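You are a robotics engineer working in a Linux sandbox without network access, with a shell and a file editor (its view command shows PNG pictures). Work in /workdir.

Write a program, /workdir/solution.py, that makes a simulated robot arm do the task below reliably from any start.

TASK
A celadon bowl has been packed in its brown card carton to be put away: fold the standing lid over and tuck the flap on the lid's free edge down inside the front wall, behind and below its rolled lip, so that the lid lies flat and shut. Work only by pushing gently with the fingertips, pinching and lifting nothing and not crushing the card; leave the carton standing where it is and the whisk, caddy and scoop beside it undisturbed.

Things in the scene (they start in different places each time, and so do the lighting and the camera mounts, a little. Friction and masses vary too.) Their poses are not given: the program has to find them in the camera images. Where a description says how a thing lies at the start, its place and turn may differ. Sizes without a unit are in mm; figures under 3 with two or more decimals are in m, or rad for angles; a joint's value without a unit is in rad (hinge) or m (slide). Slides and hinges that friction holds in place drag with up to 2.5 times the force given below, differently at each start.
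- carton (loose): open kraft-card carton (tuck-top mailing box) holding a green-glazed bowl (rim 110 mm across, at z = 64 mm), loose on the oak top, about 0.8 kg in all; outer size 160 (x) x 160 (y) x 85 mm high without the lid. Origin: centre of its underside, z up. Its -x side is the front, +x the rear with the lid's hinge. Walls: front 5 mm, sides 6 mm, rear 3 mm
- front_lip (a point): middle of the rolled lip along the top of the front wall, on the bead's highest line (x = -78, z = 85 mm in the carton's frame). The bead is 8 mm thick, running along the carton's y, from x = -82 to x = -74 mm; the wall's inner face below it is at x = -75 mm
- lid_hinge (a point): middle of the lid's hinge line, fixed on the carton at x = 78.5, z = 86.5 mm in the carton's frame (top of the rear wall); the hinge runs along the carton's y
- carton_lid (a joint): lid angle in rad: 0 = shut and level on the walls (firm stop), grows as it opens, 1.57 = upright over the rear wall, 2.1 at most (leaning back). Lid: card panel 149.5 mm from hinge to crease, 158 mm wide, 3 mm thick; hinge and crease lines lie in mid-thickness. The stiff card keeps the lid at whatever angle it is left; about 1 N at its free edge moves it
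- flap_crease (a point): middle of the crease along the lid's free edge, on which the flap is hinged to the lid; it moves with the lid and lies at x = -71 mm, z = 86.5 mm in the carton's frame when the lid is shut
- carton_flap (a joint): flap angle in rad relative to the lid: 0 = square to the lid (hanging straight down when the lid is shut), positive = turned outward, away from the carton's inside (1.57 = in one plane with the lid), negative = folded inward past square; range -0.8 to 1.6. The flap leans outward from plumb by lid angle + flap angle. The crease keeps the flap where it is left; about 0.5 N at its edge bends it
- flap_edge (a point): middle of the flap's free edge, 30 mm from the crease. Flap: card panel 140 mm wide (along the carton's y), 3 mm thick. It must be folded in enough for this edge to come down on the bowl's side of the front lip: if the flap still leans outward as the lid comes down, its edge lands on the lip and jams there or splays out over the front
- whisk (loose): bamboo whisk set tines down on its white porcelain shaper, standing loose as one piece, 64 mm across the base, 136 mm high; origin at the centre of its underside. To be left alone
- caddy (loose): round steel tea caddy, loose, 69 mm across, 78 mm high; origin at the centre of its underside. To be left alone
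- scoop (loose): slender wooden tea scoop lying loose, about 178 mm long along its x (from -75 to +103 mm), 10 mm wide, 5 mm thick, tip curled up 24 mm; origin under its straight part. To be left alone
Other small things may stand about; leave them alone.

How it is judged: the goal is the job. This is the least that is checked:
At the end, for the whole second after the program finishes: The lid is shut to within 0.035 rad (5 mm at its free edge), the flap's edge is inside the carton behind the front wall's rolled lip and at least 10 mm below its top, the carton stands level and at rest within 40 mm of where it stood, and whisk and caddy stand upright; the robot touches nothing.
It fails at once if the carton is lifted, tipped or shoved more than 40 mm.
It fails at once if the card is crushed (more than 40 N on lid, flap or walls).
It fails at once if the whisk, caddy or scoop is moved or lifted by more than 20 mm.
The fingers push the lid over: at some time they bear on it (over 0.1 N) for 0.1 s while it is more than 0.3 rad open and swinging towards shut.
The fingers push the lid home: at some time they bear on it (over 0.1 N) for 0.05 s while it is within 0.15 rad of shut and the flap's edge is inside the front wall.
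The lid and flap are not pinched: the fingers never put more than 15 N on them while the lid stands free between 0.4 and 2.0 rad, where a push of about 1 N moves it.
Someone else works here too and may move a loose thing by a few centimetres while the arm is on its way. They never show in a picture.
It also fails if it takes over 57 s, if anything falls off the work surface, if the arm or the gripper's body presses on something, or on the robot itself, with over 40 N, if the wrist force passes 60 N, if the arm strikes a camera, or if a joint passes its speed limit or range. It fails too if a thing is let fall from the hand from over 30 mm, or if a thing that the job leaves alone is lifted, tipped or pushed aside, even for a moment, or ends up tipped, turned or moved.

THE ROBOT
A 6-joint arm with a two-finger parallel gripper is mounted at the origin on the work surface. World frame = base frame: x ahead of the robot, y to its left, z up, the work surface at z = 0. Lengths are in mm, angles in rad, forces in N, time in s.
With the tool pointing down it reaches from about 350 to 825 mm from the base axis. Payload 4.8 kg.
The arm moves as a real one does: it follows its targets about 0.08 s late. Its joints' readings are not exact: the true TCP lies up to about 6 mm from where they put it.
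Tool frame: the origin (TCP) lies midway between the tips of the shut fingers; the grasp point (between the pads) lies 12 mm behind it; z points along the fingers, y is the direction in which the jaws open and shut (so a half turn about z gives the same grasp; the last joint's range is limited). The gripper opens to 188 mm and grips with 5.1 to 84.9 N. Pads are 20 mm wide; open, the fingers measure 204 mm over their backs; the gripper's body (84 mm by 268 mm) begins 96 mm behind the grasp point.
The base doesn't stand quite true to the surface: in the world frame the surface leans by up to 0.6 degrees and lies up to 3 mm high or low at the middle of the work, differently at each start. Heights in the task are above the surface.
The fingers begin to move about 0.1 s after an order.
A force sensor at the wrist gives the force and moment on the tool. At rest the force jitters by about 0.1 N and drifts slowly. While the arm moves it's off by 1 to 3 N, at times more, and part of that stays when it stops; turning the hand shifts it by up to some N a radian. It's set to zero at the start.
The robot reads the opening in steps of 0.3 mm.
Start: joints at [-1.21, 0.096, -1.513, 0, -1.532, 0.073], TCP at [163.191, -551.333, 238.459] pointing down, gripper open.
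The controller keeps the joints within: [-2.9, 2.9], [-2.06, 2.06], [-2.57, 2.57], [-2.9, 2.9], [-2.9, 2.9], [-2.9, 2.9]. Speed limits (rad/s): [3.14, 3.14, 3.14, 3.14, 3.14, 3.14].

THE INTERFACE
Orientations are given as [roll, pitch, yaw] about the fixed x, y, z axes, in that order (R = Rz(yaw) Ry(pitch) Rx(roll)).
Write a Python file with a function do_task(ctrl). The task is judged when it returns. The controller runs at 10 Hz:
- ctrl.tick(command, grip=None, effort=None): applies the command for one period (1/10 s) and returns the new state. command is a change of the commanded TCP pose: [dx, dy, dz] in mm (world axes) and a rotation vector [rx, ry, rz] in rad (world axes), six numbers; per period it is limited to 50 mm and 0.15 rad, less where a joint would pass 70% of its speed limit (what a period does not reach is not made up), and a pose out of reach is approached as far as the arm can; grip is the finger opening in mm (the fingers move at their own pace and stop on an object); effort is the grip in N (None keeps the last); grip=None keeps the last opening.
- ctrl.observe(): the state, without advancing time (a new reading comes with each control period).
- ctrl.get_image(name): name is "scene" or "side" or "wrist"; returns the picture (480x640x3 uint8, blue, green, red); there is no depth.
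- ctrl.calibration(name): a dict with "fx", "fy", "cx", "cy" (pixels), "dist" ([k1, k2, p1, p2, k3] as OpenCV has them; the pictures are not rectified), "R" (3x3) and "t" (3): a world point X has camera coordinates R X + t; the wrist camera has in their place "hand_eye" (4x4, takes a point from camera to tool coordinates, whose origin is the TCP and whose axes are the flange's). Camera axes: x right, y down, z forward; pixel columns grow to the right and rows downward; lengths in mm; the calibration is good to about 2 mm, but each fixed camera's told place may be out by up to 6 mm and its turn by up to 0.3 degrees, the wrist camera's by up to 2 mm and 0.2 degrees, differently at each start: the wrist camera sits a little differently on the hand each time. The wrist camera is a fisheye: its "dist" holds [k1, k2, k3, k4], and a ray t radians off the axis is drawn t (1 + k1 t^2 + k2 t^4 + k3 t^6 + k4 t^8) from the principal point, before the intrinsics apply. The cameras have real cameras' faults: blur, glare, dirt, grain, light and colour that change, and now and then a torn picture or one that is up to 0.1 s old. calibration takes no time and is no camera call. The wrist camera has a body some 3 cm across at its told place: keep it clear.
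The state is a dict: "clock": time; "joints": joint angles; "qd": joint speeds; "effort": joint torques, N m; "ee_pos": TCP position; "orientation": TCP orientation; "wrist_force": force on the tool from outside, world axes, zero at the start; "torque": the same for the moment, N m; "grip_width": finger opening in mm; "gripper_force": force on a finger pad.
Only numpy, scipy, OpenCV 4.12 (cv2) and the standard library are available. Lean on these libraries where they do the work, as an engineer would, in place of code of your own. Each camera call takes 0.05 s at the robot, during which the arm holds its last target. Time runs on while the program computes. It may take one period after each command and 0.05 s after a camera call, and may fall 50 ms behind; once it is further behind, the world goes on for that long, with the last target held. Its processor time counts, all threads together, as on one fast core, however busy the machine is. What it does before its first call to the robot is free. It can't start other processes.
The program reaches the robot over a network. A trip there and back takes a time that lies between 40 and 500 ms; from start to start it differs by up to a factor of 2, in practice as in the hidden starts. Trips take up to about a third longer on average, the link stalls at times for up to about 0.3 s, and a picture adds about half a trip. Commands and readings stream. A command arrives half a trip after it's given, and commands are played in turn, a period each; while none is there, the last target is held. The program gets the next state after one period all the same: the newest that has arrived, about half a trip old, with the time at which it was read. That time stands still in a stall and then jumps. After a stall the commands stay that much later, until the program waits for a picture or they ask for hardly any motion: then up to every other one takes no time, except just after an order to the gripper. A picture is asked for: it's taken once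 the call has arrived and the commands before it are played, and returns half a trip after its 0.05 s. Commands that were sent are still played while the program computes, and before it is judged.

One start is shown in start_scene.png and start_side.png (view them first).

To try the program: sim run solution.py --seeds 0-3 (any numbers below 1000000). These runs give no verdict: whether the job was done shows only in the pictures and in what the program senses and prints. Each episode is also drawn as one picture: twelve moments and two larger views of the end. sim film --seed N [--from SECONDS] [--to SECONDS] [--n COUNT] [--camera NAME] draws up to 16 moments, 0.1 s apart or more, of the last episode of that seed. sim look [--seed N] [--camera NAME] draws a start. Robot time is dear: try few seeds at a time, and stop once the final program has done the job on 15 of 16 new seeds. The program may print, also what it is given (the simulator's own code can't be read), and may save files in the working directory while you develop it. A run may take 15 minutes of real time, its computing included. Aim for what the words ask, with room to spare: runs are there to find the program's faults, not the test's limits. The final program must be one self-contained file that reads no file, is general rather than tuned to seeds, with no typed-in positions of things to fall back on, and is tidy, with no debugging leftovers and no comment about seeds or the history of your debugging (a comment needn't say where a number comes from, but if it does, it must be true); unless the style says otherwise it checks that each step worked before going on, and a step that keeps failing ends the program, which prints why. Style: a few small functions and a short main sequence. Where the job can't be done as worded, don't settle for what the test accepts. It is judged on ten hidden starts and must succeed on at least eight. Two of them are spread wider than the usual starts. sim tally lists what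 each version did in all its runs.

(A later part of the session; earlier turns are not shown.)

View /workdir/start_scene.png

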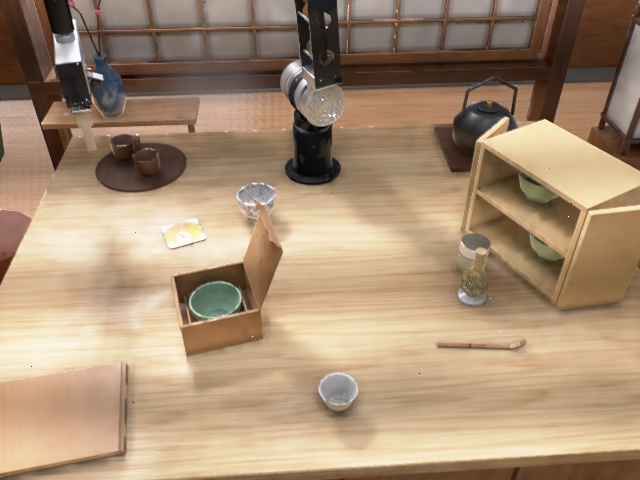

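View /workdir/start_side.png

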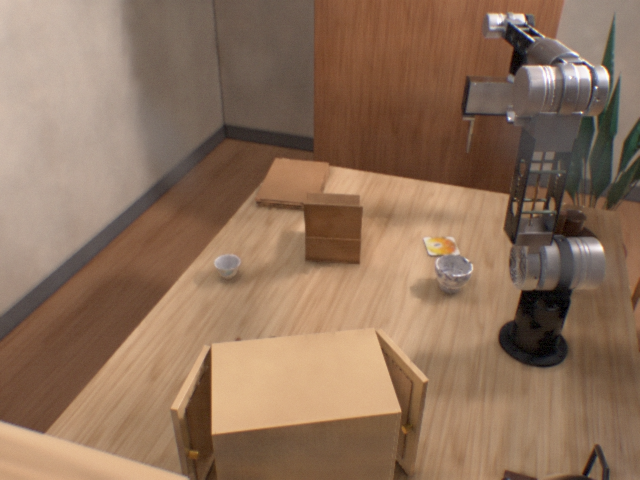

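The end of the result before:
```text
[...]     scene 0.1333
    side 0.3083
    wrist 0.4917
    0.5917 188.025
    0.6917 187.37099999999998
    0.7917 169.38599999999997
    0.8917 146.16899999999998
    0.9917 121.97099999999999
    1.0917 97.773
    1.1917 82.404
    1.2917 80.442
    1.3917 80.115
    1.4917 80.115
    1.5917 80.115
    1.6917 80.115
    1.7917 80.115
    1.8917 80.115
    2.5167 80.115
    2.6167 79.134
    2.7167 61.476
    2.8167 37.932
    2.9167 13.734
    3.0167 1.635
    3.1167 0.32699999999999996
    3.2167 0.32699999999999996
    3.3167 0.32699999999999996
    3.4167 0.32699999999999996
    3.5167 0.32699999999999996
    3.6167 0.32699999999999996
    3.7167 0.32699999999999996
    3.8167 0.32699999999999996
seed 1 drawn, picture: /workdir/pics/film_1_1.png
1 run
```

```bash
cd /workdir; python3 -c "
import cv2,numpy as np,pickle
d=pickle.load(open('data/p0.pkl','rb'))
im=[s[1] for s in d['shots']]
rows=[]
for i in (0,3,6):
  rows.append(np.hstack([cv2.resize(im[i][0:160,0:160],(480,480),interpolation=cv2.INTER_CUBIC),cv2.resize(im[i+1][0:180,420:600],(480,480),interpolation=cv2.INTER_CUBIC),im[i+2]]))
cv2.imwrite('m1.png',np.vstack(rows))
"
```

View /workdir/m1.png

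View /workdir/pics/film_1_1.png

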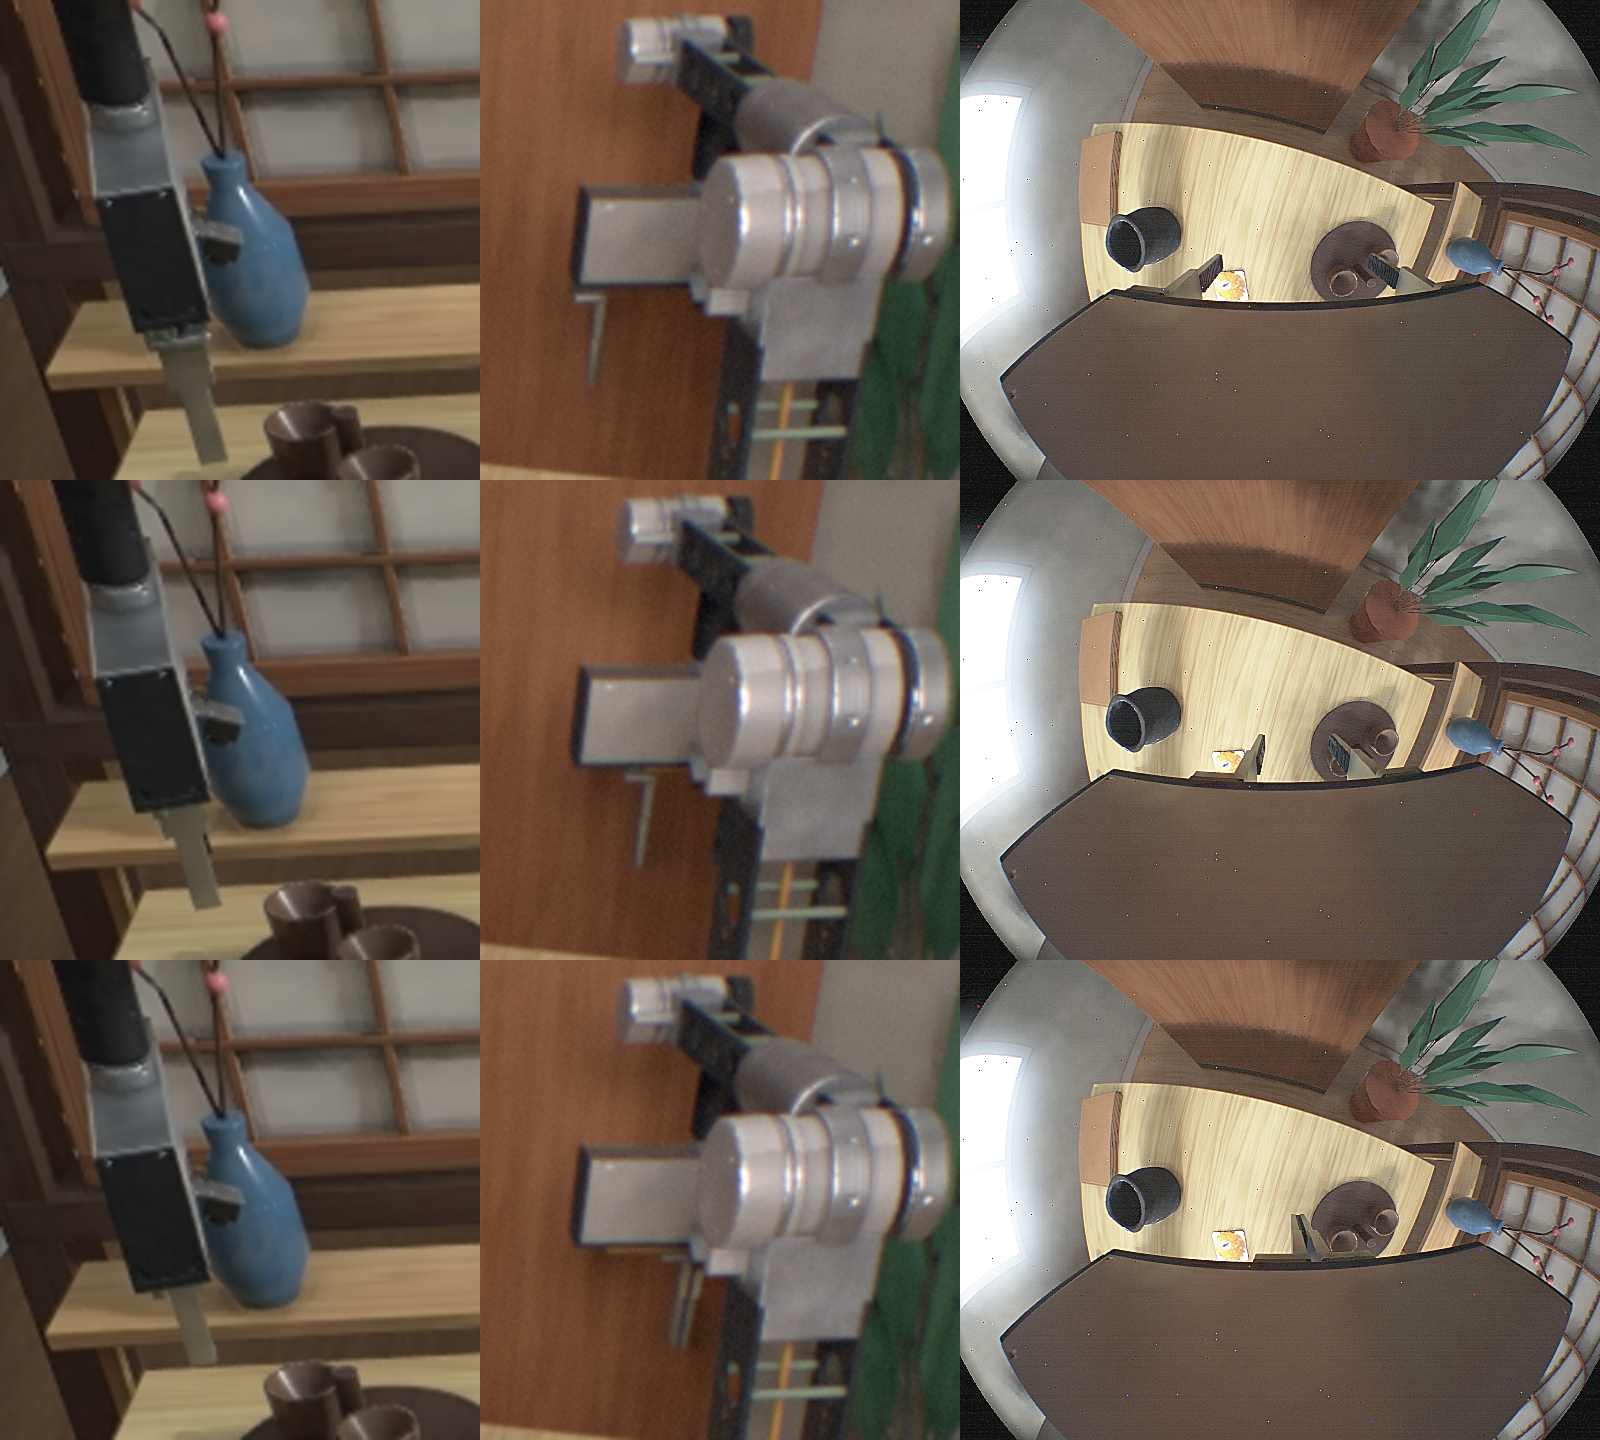

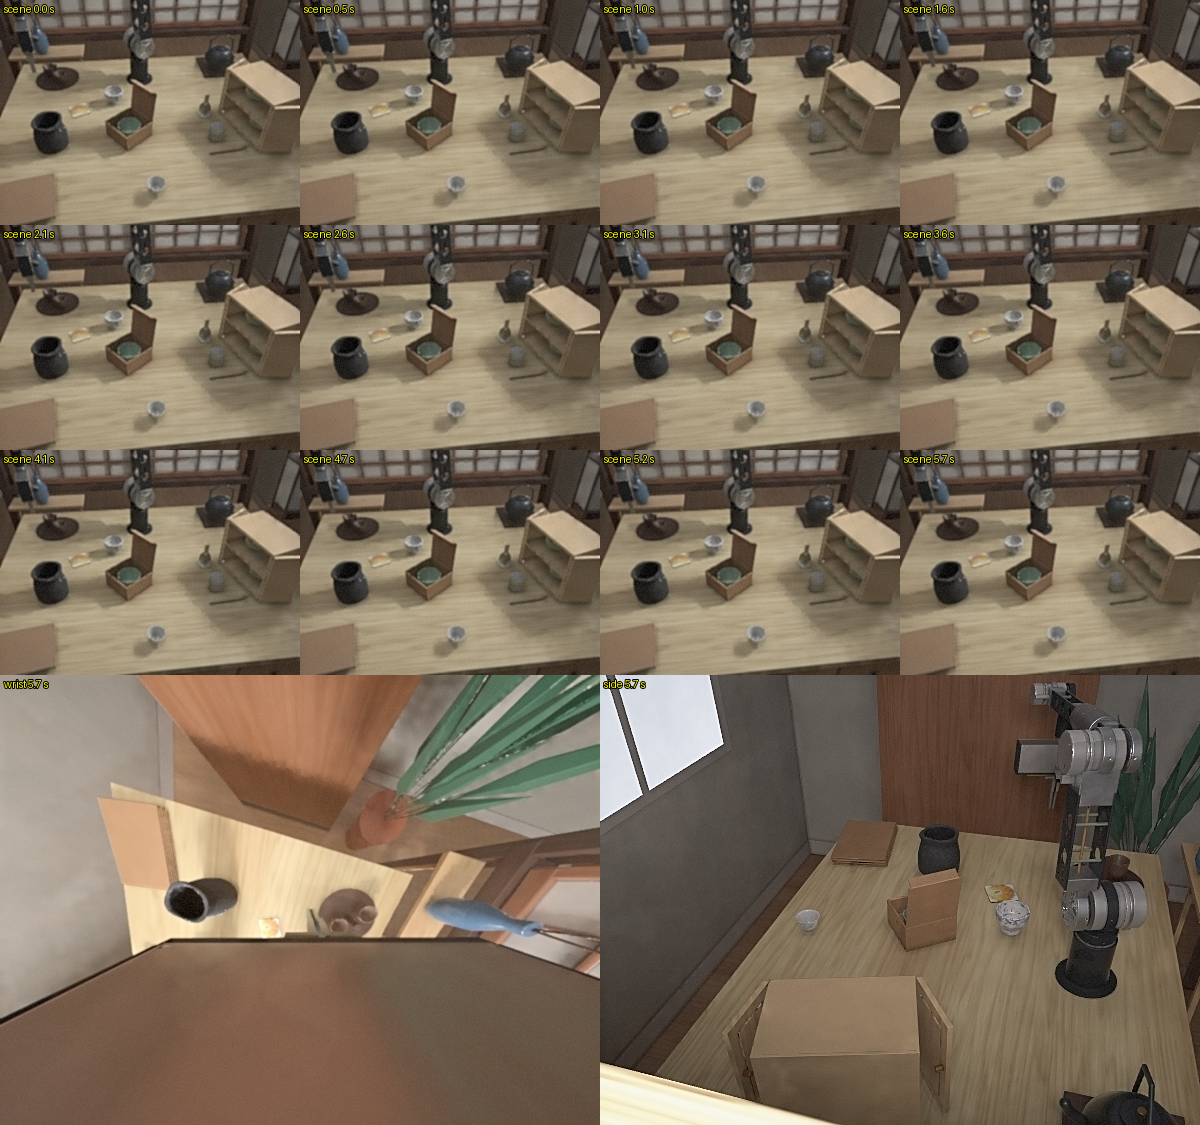

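```bash
cd /workdir; cat > vis.py <<'E'
import itertools
import cv2
import numpy as np
from scipy.optimize import least_squares
from scipy.spatial.transform import Rotation

HALF, WALL_TOP = 80.0, 85.0
HINGE = np.array([78.5, 0.0, 86.5])
LIP, LIP_RADIUS = np.array([-78.0, 0.0, 81.0]), 4.0
LID_LENGTH, LID_WIDTH, FLAP_LENGTH, FLAP_WIDTH, CARD = 149.5, 158.0, 30.0, 140.0, 3.0
BOWL_RADIUS, BOWL_TOP = 55.0, 64.0
X, Y, Z, YAW, LID, FLAP = range(6)
ACROSS = np.array([0.0, 1.0, 0.0])

def along(e): return np.array([-np.cos(e), 0.0, np.sin(e)])
def outward(e): return along(e + np.pi / 2)
def crease(lid): return HINGE + LID_LENGTH * along(lid)
def flap_slope(lid, flap): return lid + flap - np.pi / 2
def turn(c):
    co, s = np.cos(c[YAW]), np.sin(c[YAW])
    return np.array([[co, -s, 0], [s, co, 0], [0, 0, 1]])

def panels(c):
    """(root, axes, length, width)"""
    out=[]
    for root,e,l,w in ((HINGE,c[LID],LID_LENGTH,LID_WIDTH),(crease(c[LID]),flap_slope(c[LID],c[FLAP]),FLAP_LENGTH,FLAP_WIDTH)):
        out.append((root+along(e)*l/2,np.array([along(e),ACROSS,outward(e)]),np.array([l,w,CARD])/2))
    return out

def blocked(points, eye, box):
    centre, axes, half = box
    p = (points - centre) @ axes.T
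    ray = (eye - points) @ axes.T + 1e-9
    t0, t1 = (-half + 0.2 - p) / ray, (half - 0.2 - p) / ray
    enter, leave = np.minimum(t0, t1).max(1), np.maximum(t0, t1).min(1)
    return (enter < leave) & (leave > 0) & (enter < 1)

def ring(corners): return list(zip(corners, np.roll(corners, -1, 0)))
SQ=np.array([[-1,-1,0],[1,-1,0],[1,1,0],[-1,1,0.]])
UP=np.array([0,0,1.])
WALLS=[(np.array(c),np.eye(3),np.array(h)) for c,h in (((-77.5,0,42),(2.5,80,42)),((-78,0,81),(3,80,2.5)),((78.5,0,42.5),(1.5,80,42.5)),((0,77,42.5),(80,3,42.5)),((0,-77,42.5),(80,3,42.5)))]
def outline(c, eye, step=6.0):
    R = turn(c); eye = (eye - c[:3]) @ R
    foot = SQ*HALF; top = foot+WALL_TOP*UP
    inner = SQ*[76,74,0]+[1,0,WALL_TOP]
    seg = ring(foot)+ring(top)[:3]+ring(inner)[:3]+list(zip(foot,top))
    side=np.cross(eye-LIP,ACROSS); side*=LIP_RADIUS/np.linalg.norm(side)
    seg+=[(LIP+s*side-HALF*ACROSS,LIP+s*side+HALF*ACROSS) for s in (1,-1)]
    part=[0]*len(seg)
    pan=panels(c)
    for k,(centre,axes,half) in enumerate(pan):
        for s in (1,-1):
            seg+=ring(centre+((SQ+s*UP)*half)@axes); part+=[k+1]*4
    seg=np.array(seg); d=seg[:,1]-seg[:,0]; L=np.linalg.norm(d,axis=1)
    n=np.maximum(np.round(L/step).astype(int),7)
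    idx=np.repeat(np.arange(len(seg)),n)
    t=(np.arange(len(idx))-(np.cumsum(n)-n)[idx]+1)/(n[idx]+1)
    P=seg[idx,0]+t[:,None]*d[idx]; T=(d/L[:,None])[idx]
    vis=~np.any([blocked(P,eye,b) for b in WALLS+pan],0)
    return P@R.T+c[:3],T@R.T,vis,np.array(part)[idx],idx

class View:
    def __init__(s, image, K, R, t):
        s.image,s.K,s.R,s.t=image,K,R,t; s.eye=-R.T@t
        g=np.log(cv2.GaussianBlur(image.astype(np.float32),(0,0),0.9)+25)
        m=g.mean(2,keepdims=True)
        g=np.dstack([m,2*cv2.GaussianBlur(g-m,(0,0),0.8)])
        gx,gy=cv2.Sobel(g,-1,1,0,scale=1/8),cv2.Sobel(g,-1,0,1,scale=1/8)
        xx,yy,xy=(gx*gx).sum(2),(gy*gy).sum(2),(gx*gy).sum(2)
        s.field=np.dstack([xx-yy,2*xy])/(xx+yy+0.04**2)[...,None]
    def project(s,P):
        q=(P@s.R.T+s.t)@s.K.T
        return q[...,:2]/q[...,2:]
    def on_plane(s,px,z):
        ray=s.R.T@np.linalg.solve(s.K,[*px,1]); return s.eye+ray*(z-s.eye[2])/ray[2]
    def edges(s,c):
        P,T,vis,part,idx=outline(c,s.eye)
        p=s.project(P); d=s.project(P+T)-p
        n=d[:,::-1]*[1,-1]/np.linalg.norm(d,axis=1,keepdims=True)
        return p[vis],n[vis],part[vis]
    def match(s,c,reach,step=1):
        p,n,_=s.edges(c)
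        r=np.arange(-reach,reach+1,step); sh=np.stack(np.meshgrid(r,r),-1).reshape(-1,2)
        f=cv2.remap(s.field,(p[None]+sh[:,None]).astype(np.float32),None,cv2.INTER_LINEAR)
        sc=f[...,0]@(n[:,0]**2-n[:,1]**2)+f[...,1]@(2*n[:,0]*n[:,1])-0.15*len(p)
        k=sc.argmax(); return sc[k],sh[k]
def Kmat(cal): return np.array([[cal['fx'],0,cal['cx']],[0,cal['fy'],cal['cy']],[0,0,1]])
def fixed_view(im,cal):
    K=Kmat(cal); return View(cv2.undistort(im,K,cal['dist']),K,np.array(cal['R']),np.array(cal['t']))
def bowls(v):
    b,g,r=cv2.split(np.log(cv2.GaussianBlur(v.image,(0,0),2).astype(np.float32)+10))
    green=g-r; mask=((green-np.median(green)>0.27)&(g>b-0.05)).astype(np.uint8)
    n,lab,st,cen=cv2.connectedComponentsWithStats(mask)
    out=[]
    for k in 1+np.argsort(-st[1:,4]):
        P=v.on_plane(cen[k],BOWL_TOP)
        if st[k,4]>200 and 250<np.hypot(*P[:2])<950: out.append((P,st[k,4]))
    return out[:3]
def coarse(v):
    res=[]
    for P,_ in bowls(v)[:1]:
        for yaw in np.arange(0,2*np.pi,np.pi/36):
            for lid in (1.5,1.65,1.8,1.95,2.1):
                c=np.array([P[0],P[1],0,yaw,lid,1.2]); sc,sh=v.match(c,6,2)
                c[:2]=v.on_plane(v.project(P)+sh,BOWL_TOP)[:2]
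                res.append((sc,c))
    res.sort(key=lambda r:-r[0]); return res
def draw(v,c,z=4,half=90):
    p,n,part=v.edges(c); m=np.round((p.min(0)+p.max(0))/2)-half
    M=np.array([[z,0,-m[0]*z],[0,z,-m[1]*z]],float)
    im=cv2.warpAffine(v.image,M,(int(2*half*z),int(2*half*z)),flags=cv2.INTER_CUBIC)
    for q,k in zip(p,part): cv2.circle(im,tuple(np.round((q-m)*z).astype(int)),1,[(0,255,0),(255,255,0),(255,0,255)][k],-1)
    return im
E
cat > t1.py <<'E'
from vis import *; import pickle,time
np.set_printoptions(precision=2,suppress=True)
cal=pickle.load(open('data/p0.pkl','rb'))['cal']
ims=[]
for i in range(1,13):
    t=time.time(); v=fixed_view(cv2.imread(f'pics/look_{i}.png'),cal['scene']); r=coarse(v); c=r[0][1]
    alt=max(s for s,q in r if abs(np.angle(np.exp(1j*(q[3]-c[3]))))>0.5)
    print(i-1,c,round(r[0][0]),round(alt),[a for _,a in bowls(v)],time.time()-t); ims.append(draw(v,c,2.6))
cv2.imwrite('m1.png',np.vstack([np.hstack(ims[i:i+4]) for i in (0,4,8)]))
E
python3 t1.py
```

View /workdir/m1.png

```text
0 [663.84 -50.37   0.     1.13   1.8    1.2 ] 104 100 [np.int32(1277)] 0.9565427303314209
1 [497.18 -88.24   0.     2.18   1.65   1.2 ] 251 171 [np.int32(901)] 0.9369568824768066
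2 [ 562.15 -160.72    0.      1.31    1.8     1.2 ] 168 120 [np.int32(1091)] 0.972095251083374
3 [ 567.59 -193.9     0.      1.75    1.65    1.2 ] 178 137 [np.int32(1180)] 0.9128243923187256
4 [ 691.75 -112.03    0.      1.22    1.8     1.2 ] 137 99 [np.int32(1135)] 0.9260351657867432
5 [658.82  69.62   0.     1.48   1.65   1.2 ] 201 147 [np.int32(1466)] 0.8759632110595703
6 [ 639.47 -177.84    0.      1.57    1.95    1.2 ] 195 101 [np.int32(1372)] 0.8838953971862793
7 [647.62  48.5    0.     1.4    1.65   1.2 ] 154 146 [np.int32(1470)] 0.8734524250030518
8 [534.65  47.75   0.     2.01   1.8    1.2 ] 182 121 [np.int32(912)] 0.8770663738250732
9 [585.37   1.28   0.     2.01   1.8    1.2 ] 230 142 [np.int32(1100)] 0.8868775367736816
10 [ 568.02 -145.38    0.      1.31    1.8     1.2 ] 188 170 [np.int32(1206)] 0.8863608837127686
11 [604.79  21.99   0.     1.13   1.65   1.2 ] 198 151 [np.int32(1166)] 0.8905277252197266
```

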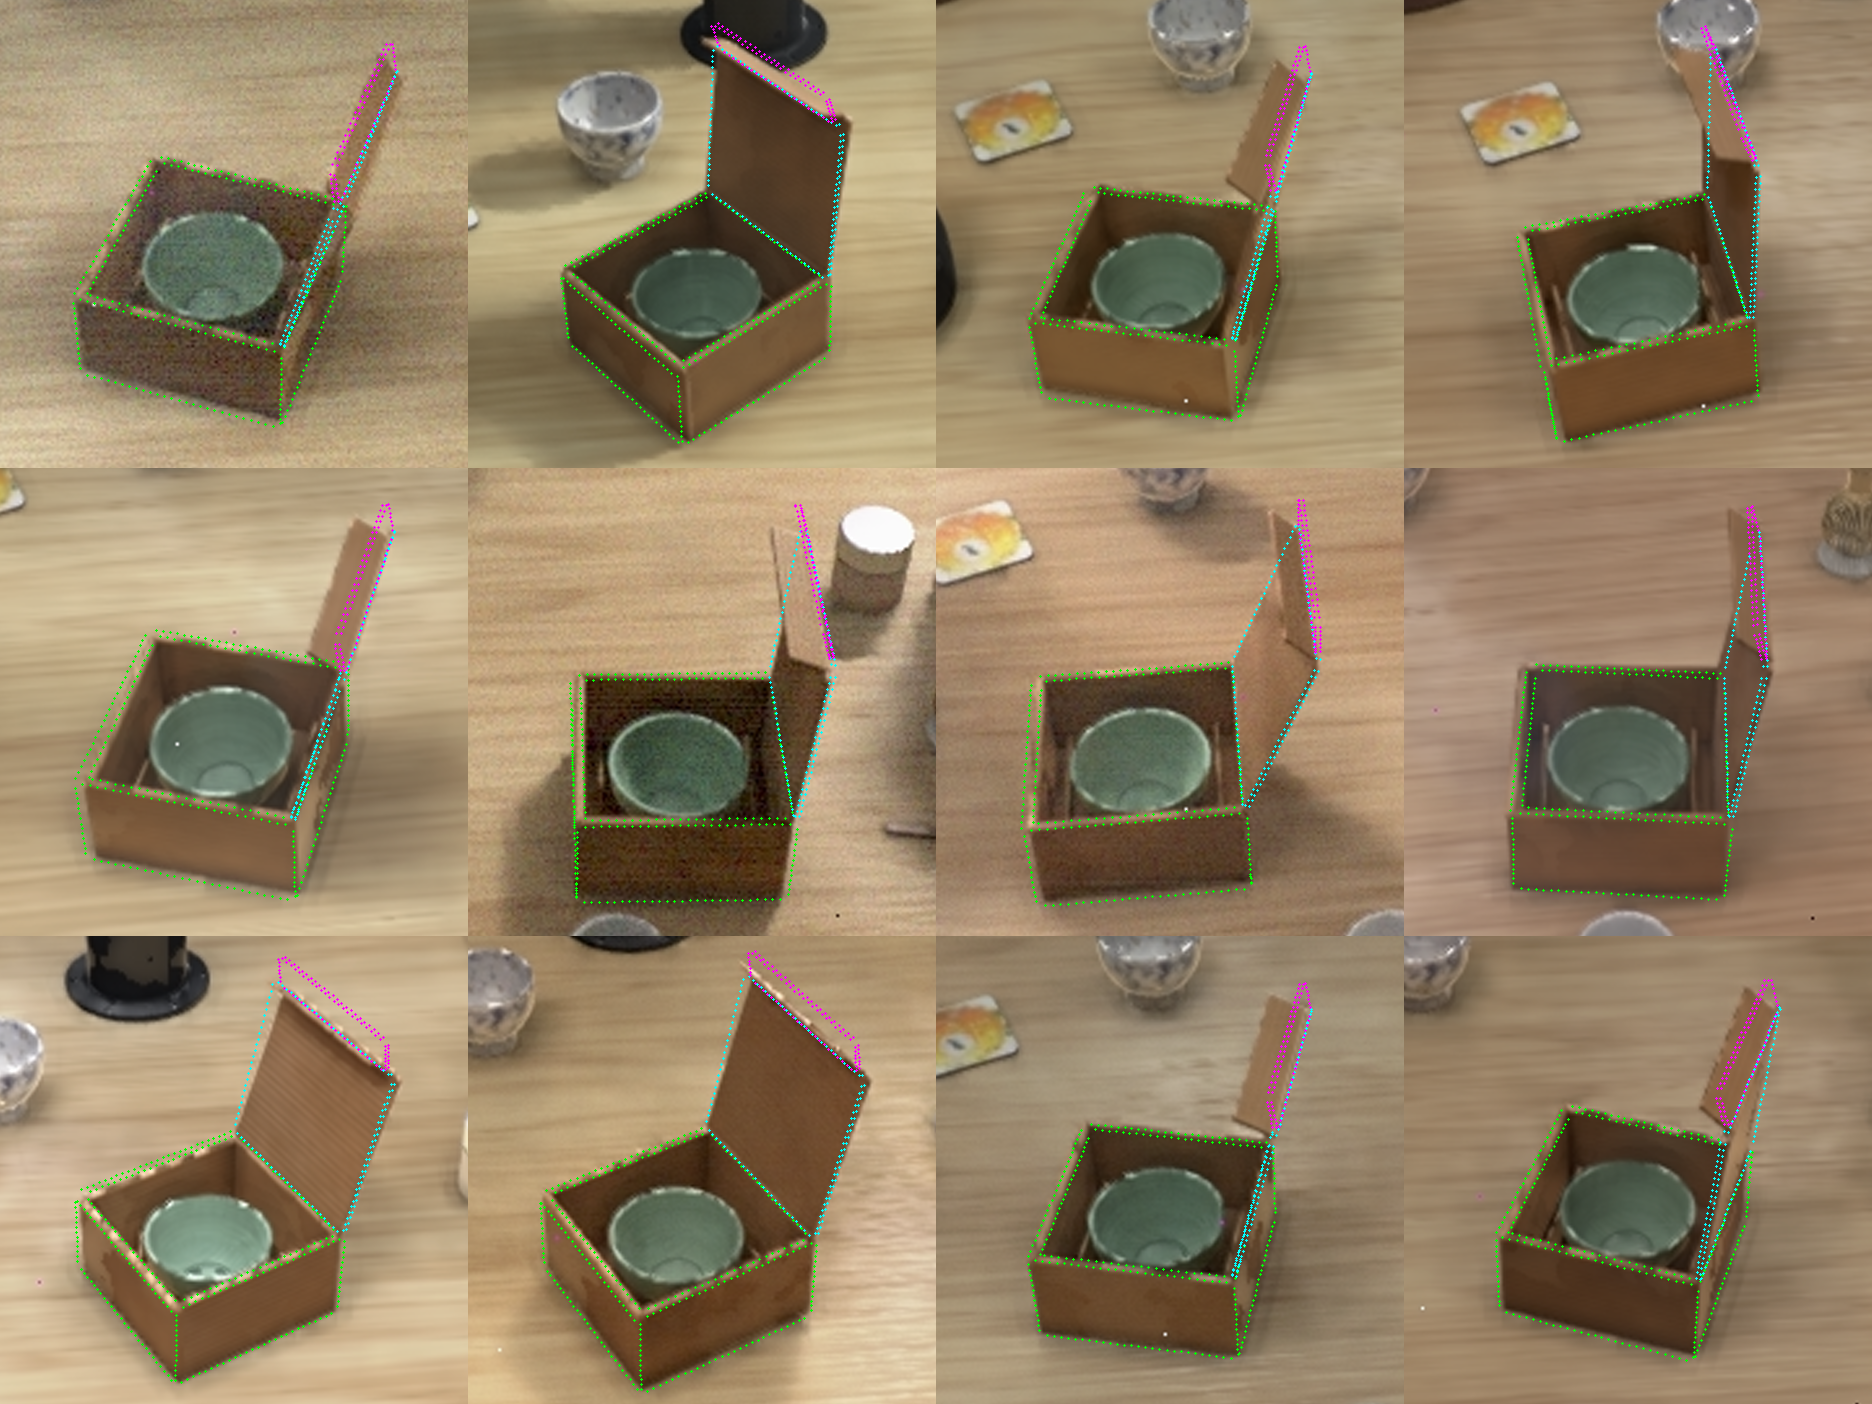

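```bash
cd /workdir; sed -i 's/yaw,lid,1.2\]/yaw,lid,0.6]/' vis.py; cat vis.py > probe1.py; cat >> probe1.py <<'E'
import pickle,os
def do_task(ctrl):
    np.set_printoptions(precision=3,suppress=True)
    cal={n:ctrl.calibration(n) for n in ("scene","side","wrist")}
    out={'cal':cal,'shots':[],'log':[]}
    def shots(tag):
        for n in cal:
            im=ctrl.get_image(n); s=ctrl.observe(); out['shots'].append((n,im,s,tag))
    shots('start')
    c=coarse(fixed_view(out['shots'][0][1],cal['scene']))[0][1]; print(c); out['c']=c
    s=ctrl.tick([0]*6,grip=0,effort=10); print(s['clock'])
    st={'p':np.array(s['ee_pos']),'R':Rotation.from_euler('xyz',s['orientation'])}
    def move(p,R,v=250):
        d=p-st['p']; w=(R*st['R'].inv()).as_rotvec()
        n=int(max(np.linalg.norm(d)/v,np.linalg.norm(w)/0.8)*10)+4
        for u in np.diff(0.5-0.5*np.cos(np.linspace(0,np.pi,n+1))):
            out['log'].append(ctrl.tick(np.r_[d,w]*u))
        for i in range(7): s=ctrl.tick([0]*6); out['log'].append(s)
        st['p']=p; st['R']=R
        print(s['clock'],s['ee_pos']-p,(Rotation.from_euler('xyz',s['orientation'])*R.inv()).as_rotvec(),s['joints'],s['wrist_force'])
    move(st['p']+[0,0,85],st['R'])
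    R=Rotation.from_euler('xyz',[np.pi,0,c[YAW]+np.pi])
    for x in (40,110,190):
        move(turn(c)@[x,0,295]+c[:3],R); shots(x)
    pickle.dump(out,open(f'data/p1_{len(os.listdir("data"))}.pkl','wb'))
E
sim run probe1.py --seeds 0-2; ls data
```

```text
seed 0: ran (11.79 s, 0.52 s of it while the program computed)
  peaks (forces smoothed over 0.04 s; joint_speed as a share of its limit): {'wrist_N': 4.45, 'joint_speed': 0.32}
  printed:
    [646.337 -66.895   0.      1.222   1.95    0.6  ]
    1.05
    2.45 [-1.002 -2.045  6.666] [-0.01   0.001  0.001] [-1.21   0.105 -1.345  0.    -1.693  0.073] [-0.229  0.624 -2.01 ]
    6.35 [-0.865 -2.344  6.674] [-0.008  0.007  0.   ] [ 0.02   0.338 -1.117 -0.008 -1.694  1.939] [ 4.551 -2.085 -1.562]
    8.125 [-0.806 -1.423  6.608] [-0.008  0.007  0.002] [ 0.116  0.409 -1.027 -0.007 -1.713  2.033] [ 4.474 -2.011 -1.554]
    9.9917 [-0.957 -1.151  6.702] [-0.008  0.007  0.002] [ 0.216  0.519 -0.88  -0.007 -1.75   2.132] [ 4.433 -2.325 -1.504]
seed 1: ran (11.46 s, 0.43 s of it while the program computed)
  peaks (forces smoothed over 0.04 s; joint_speed as a share of its limit): {'wrist_N': 3.65, 'joint_speed': 0.25}
  printed:
    [497.187 -88.269   0.      2.182   1.65    0.6  ]
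    1.025
    2.425 [ 0.325 -0.893  3.818] [-0.003  0.004  0.003] [-1.21   0.105 -1.345  0.    -1.693  0.073] [ 0.27   0.164 -0.246]
    5.825 [ 0.446 -1.154  3.848] [-0.006  0.002  0.003] [-0.027 -0.152 -1.644 -0.006 -1.651  0.929] [1.281 1.164 0.264]
    7.65 [ 0.097 -0.757  3.74 ] [-0.006  0.003  0.005] [ 0.104 -0.265 -1.741 -0.006 -1.669  1.058] [ 1.342  1.198 -0.001]
    9.5833 [ 0.226 -0.515  3.882] [-0.004  0.002  0.004] [ 0.28  -0.371 -1.823 -0.004 -1.693  1.235] [ 1.313  1.299 -0.003]
seed 2: ran (11.16 s, 0.59 s of it while the program computed)
  peaks (forces smoothed over 0.04 s; joint_speed as a share of its limit): {'wrist_N': 4.03, 'joint_speed': 0.31}
  printed:
    [ 577.919 -186.711    0.       1.309    1.8      0.6  ]
    1.0833
    2.4833 [-0.925 -2.156  6.55 ] [-0.01   0.001  0.001] [-1.209  0.105 -1.345  0.    -1.693  0.073] [ 0.068  0.227 -1.694]
    5.8833 [-1.087 -2.517  6.631] [-0.01   0.006 -0.   ] [-0.175  0.186 -1.297 -0.011 -1.662  1.656] [-0.721 -0.75  -1.514]
    7.6 [-0.993 -1.465  6.561] [-0.009  0.006  0.002] [-0.06   0.2   -1.282 -0.009 -1.666  1.77 ] [-0.884 -0.531 -1.349]
    9.4167 [-1.135 -2.016  6.576] [-0.009  0.006  0.001] [ 0.064  0.242 -1.233 -0.009 -1.673  1.895] [-0.941 -0.757 -1.626]
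seed 0 drawn, picture: /workdir/pics/film_4_0.png
seed 1 drawn, picture: /workdir/pics/film_4_1.png
seed 2 drawn, picture: /workdir/pics/film_4_2.png
3 run
p0.pkl
p1_1.pkl
p1_2.pkl
p1_3.pkl
```

```bash
cd /workdir; cat > t2.py <<'E'
from vis import *; import pickle
np.set_printoptions(precision=2,suppress=True)
def wrist_view(im,cal,s):
    T=np.eye(4); T[:3,:3]=Rotation.from_euler('xyz',s['orientation']).as_matrix(); T[:3,3]=s['ee_pos']
    he=cal['hand_eye']; K=np.array([[260,0,259.5],[0,260,259.5],[0,0,1.]])
    m=cv2.fisheye.initUndistortRectifyMap(Kmat(cal),cal['dist'],he[:3,:3],K,(520,520),cv2.CV_32FC1)
    R=T[:3,:3].T; return View(cv2.remap(im,*m,cv2.INTER_LINEAR),K,R,-R@(T@he)[:3,3])
rows=[]
for k in (1,2,3):
    d=pickle.load(open(f'data/p1_{k}.pkl','rb')); r=[]
    if k==1:
        for n,im,s,tag in d['shots'][:3]: print(s['clock'],s['ee_pos'])
        for s in d['log'][:75]: print(s['clock'],s['ee_pos'],s['wrist_force'])
    for n,im,s,tag in d['shots']:
        if n=='wrist' and tag!='start': r.append(draw(wrist_view(im,d['cal'][n],s),d['c'],2.4,100))
        if n=='side' and tag==190: r.append(draw(fixed_view(im,d['cal'][n]),d['c'],2.4,100))
    rows.append(np.hstack(r))
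cv2.imwrite('m1.png',np.vstack(rows))
cv2.imwrite('m2.png',np.hstack([s[1] for s in d['shots'][-3:]]))
E
python3 t2.py
```

View /workdir/m1.png

View /workdir/m2.png

```text
0.1333 [ 162.75 -549.91  234.59]
0.3083 [ 162.74 -549.9   234.6 ]
0.4917 [ 162.73 -549.91  234.62]
1.125 [ 162.74 -549.9   234.6 ] [ 0.13  0.09 -0.06]
1.225 [ 162.64 -549.5   235.15] [-0.23  0.06 -1.25]
1.325 [ 162.33 -549.29  243.34] [ 0.26  0.63 -0.56]
1.425 [ 162.01 -550.56  259.31] [ 1.39  0.56 -1.03]
1.525 [ 162.09 -551.2   278.37] [ 0.28  0.04 -0.19]
1.625 [ 162.13 -551.33  298.13] [-0.38  0.65 -0.48]
1.725 [ 162.07 -551.2   315.07] [-0.47  0.03  0.88]
1.825 [ 161.82 -549.97  323.61] [-0.06  0.48  1.22]
1.925 [ 162.15 -549.47  324.81] [ 0.31 -0.38  0.52]
2.025 [ 162.55 -549.57  323.82] [ 0.06  0.08 -0.14]
2.125 [ 162.58 -549.75  323.5 ] [ 0.11  0.04 -0.01]
2.225 [ 162.69 -549.92  323.41] [0.44 0.56 0.03]
2.325 [ 162.94 -550.49  323.4 ] [ 0.09  0.12 -0.03]
2.425 [ 163.06 -550.81  323.43] [ 0.27  0.16 -0.25]
2.525 [ 163.13 -551.01  323.44] [ 0.14  0.33 -0.13]
2.625 [ 163.36 -551.13  323.45] [-0.78  0.28 -0.08]
2.725 [ 166.3  -550.63  322.93] [-0.07 -0.82 -0.12]
2.825 [ 170.77 -544.97  322.43] [-0.01 -0.1   0.21]
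2.925 [ 176.59 -534.31  322.2 ] [-0.47 -0.18  0.22]
3.025 [ 184.3  -520.48  321.86] [ 0.4  -0.81  0.1 ]
3.125 [ 193.87 -503.98  321.32] [ 0.24 -0.43  0.67]
3.225 [ 205.46 -485.67  320.56] [ 1.33  0.24 -0.83]
3.325 [ 218.6  -464.97  319.67] [ 0.17  0.56 -0.52]
3.425 [ 233.   -442.13  318.66] [1.81 0.63 0.32]
3.525 [ 248.78 -417.52  317.54] [-1.3   0.47 -0.38]
3.625 [ 265.46 -391.59  316.35] [ 0.96 -0.07 -1.27]
3.725 [ 283.   -364.22  315.03] [ 1.64  1.14 -0.96]
3.825 [ 300.74 -336.09  313.72] [ 0.99  0.16 -0.37]
3.925 [ 318.3  -307.    312.33] [-0.62  0.57 -1.58]
4.025 [ 335.5  -277.74  310.95] [-0.64  1.09 -0.48]
4.125 [ 352.35 -248.93  309.54] [0.59 0.47 0.17]
4.225 [ 368.9  -220.9   308.18] [ 1.75  0.24 -0.77]
4.325 [ 384.81 -194.07  308.02] [1.35 0.98 1.43]
4.425 [ 399.17 -167.63  304.78] [1.15 0.19 0.4 ]
4.525 [ 414.02 -142.57  303.34] [3.83 4.74 0.21]
4.625 [ 426.84 -122.06  302.33] [2.83 1.47 0.13]
4.725 [ 438.34 -103.48  301.39] [1.7  0.82 0.61]
4.825 [448.24 -87.46 300.59] [ 1.49  1.52 -0.45]
4.925 [456.69 -74.46 299.98] [ 0.68  1.93 -0.53]
5.025 [464.69 -65.48 299.55] [1.43 1.39 0.07]
5.125 [470.3  -59.73 299.14] [1.9  1.14 0.34]
5.225 [473.34 -57.05 298.84] [1.67 1.72 0.05]
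5.325 [474.24 -56.67 298.82] [1.11 1.24 0.24]
5.425 [474.44 -56.69 298.85] [ 1.26  1.23 -0.09]
5.525 [474.56 -56.68 298.86] [1.38 1.19 0.13]
5.625 [474.63 -56.67 298.85] [1.2  1.49 0.09]
5.725 [474.68 -56.65 298.85] [1.1  1.49 0.17]
5.825 [474.69 -56.66 298.85] [1.28 1.16 0.26]
6.45 [474.71 -56.66 298.85] [1.07 1.33 0.09]
6.55 [474.73 -56.46 298.88] [ 1.57  1.56 -0.24]
6.65 [473.04 -55.18 299.4 ] [ 1.21 -3.37  0.89]
6.75 [464.04 -40.06 299.26] [ 2.37 -0.66  0.7 ]
6.85 [452.06 -24.79 299.57] [ 1.34  2.01 -0.57]
6.95 [441.62 -10.38 299.8 ] [0.25 1.9  0.56]
7.05 [436.33  -0.87 299.67] [ 1.66 -0.34 -0.  ]
7.15 [434.54   1.57 299.27] [0.85 2.4  0.34]
7.25 [434.32   1.11 298.95] [ 1.17  1.38 -0.1 ]
7.35 [434.27   1.11 298.86] [ 1.13  1.26 -0.04]
7.45 [434.22   1.09 298.81] [1.43 1.31 0.06]
7.55 [434.2    1.08 298.75] [1.26 1.17 0.01]
7.65 [434.19   1.08 298.74] [ 1.34  1.2  -0.  ]
8.2833 [434.44   0.29 299.04] [1.33 1.48 0.1 ]
8.3833 [433.81   0.36 298.95] [1.31 1.23 0.42]
8.4833 [431.4    1.88 298.91] [ 2.54 -2.76 -0.22]
8.5833 [424.66  15.75 298.85] [ 1.97  1.42 -0.35]
8.6833 [415.02  29.9  299.03] [ 1.58  1.49 -0.63]
8.7833 [404.4   44.16 299.21] [ 1.8   1.53 -0.34]
8.8833 [395.05  57.3  299.33] [1.24 0.92 0.03]
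8.9833 [390.11  64.9  299.25] [ 1.    1.63 -0.08]
9.0833 [388.66  66.8  299.02] [1.45 0.84 0.05]
9.1833 [388.53  66.87 298.9 ] [1.62 1.16 0.14]
9.2833 [388.48  66.89 298.89] [ 1.56  1.61 -0.01]
9.3833 [388.46  66.87 298.89] [1.17 1.22 0.04]
9.4833 [388.44  66.85 298.89] [1.49 1.38 0.15]
9.5833 [388.43  66.85 298.88] [ 1.31  1.3  -0.  ]
```

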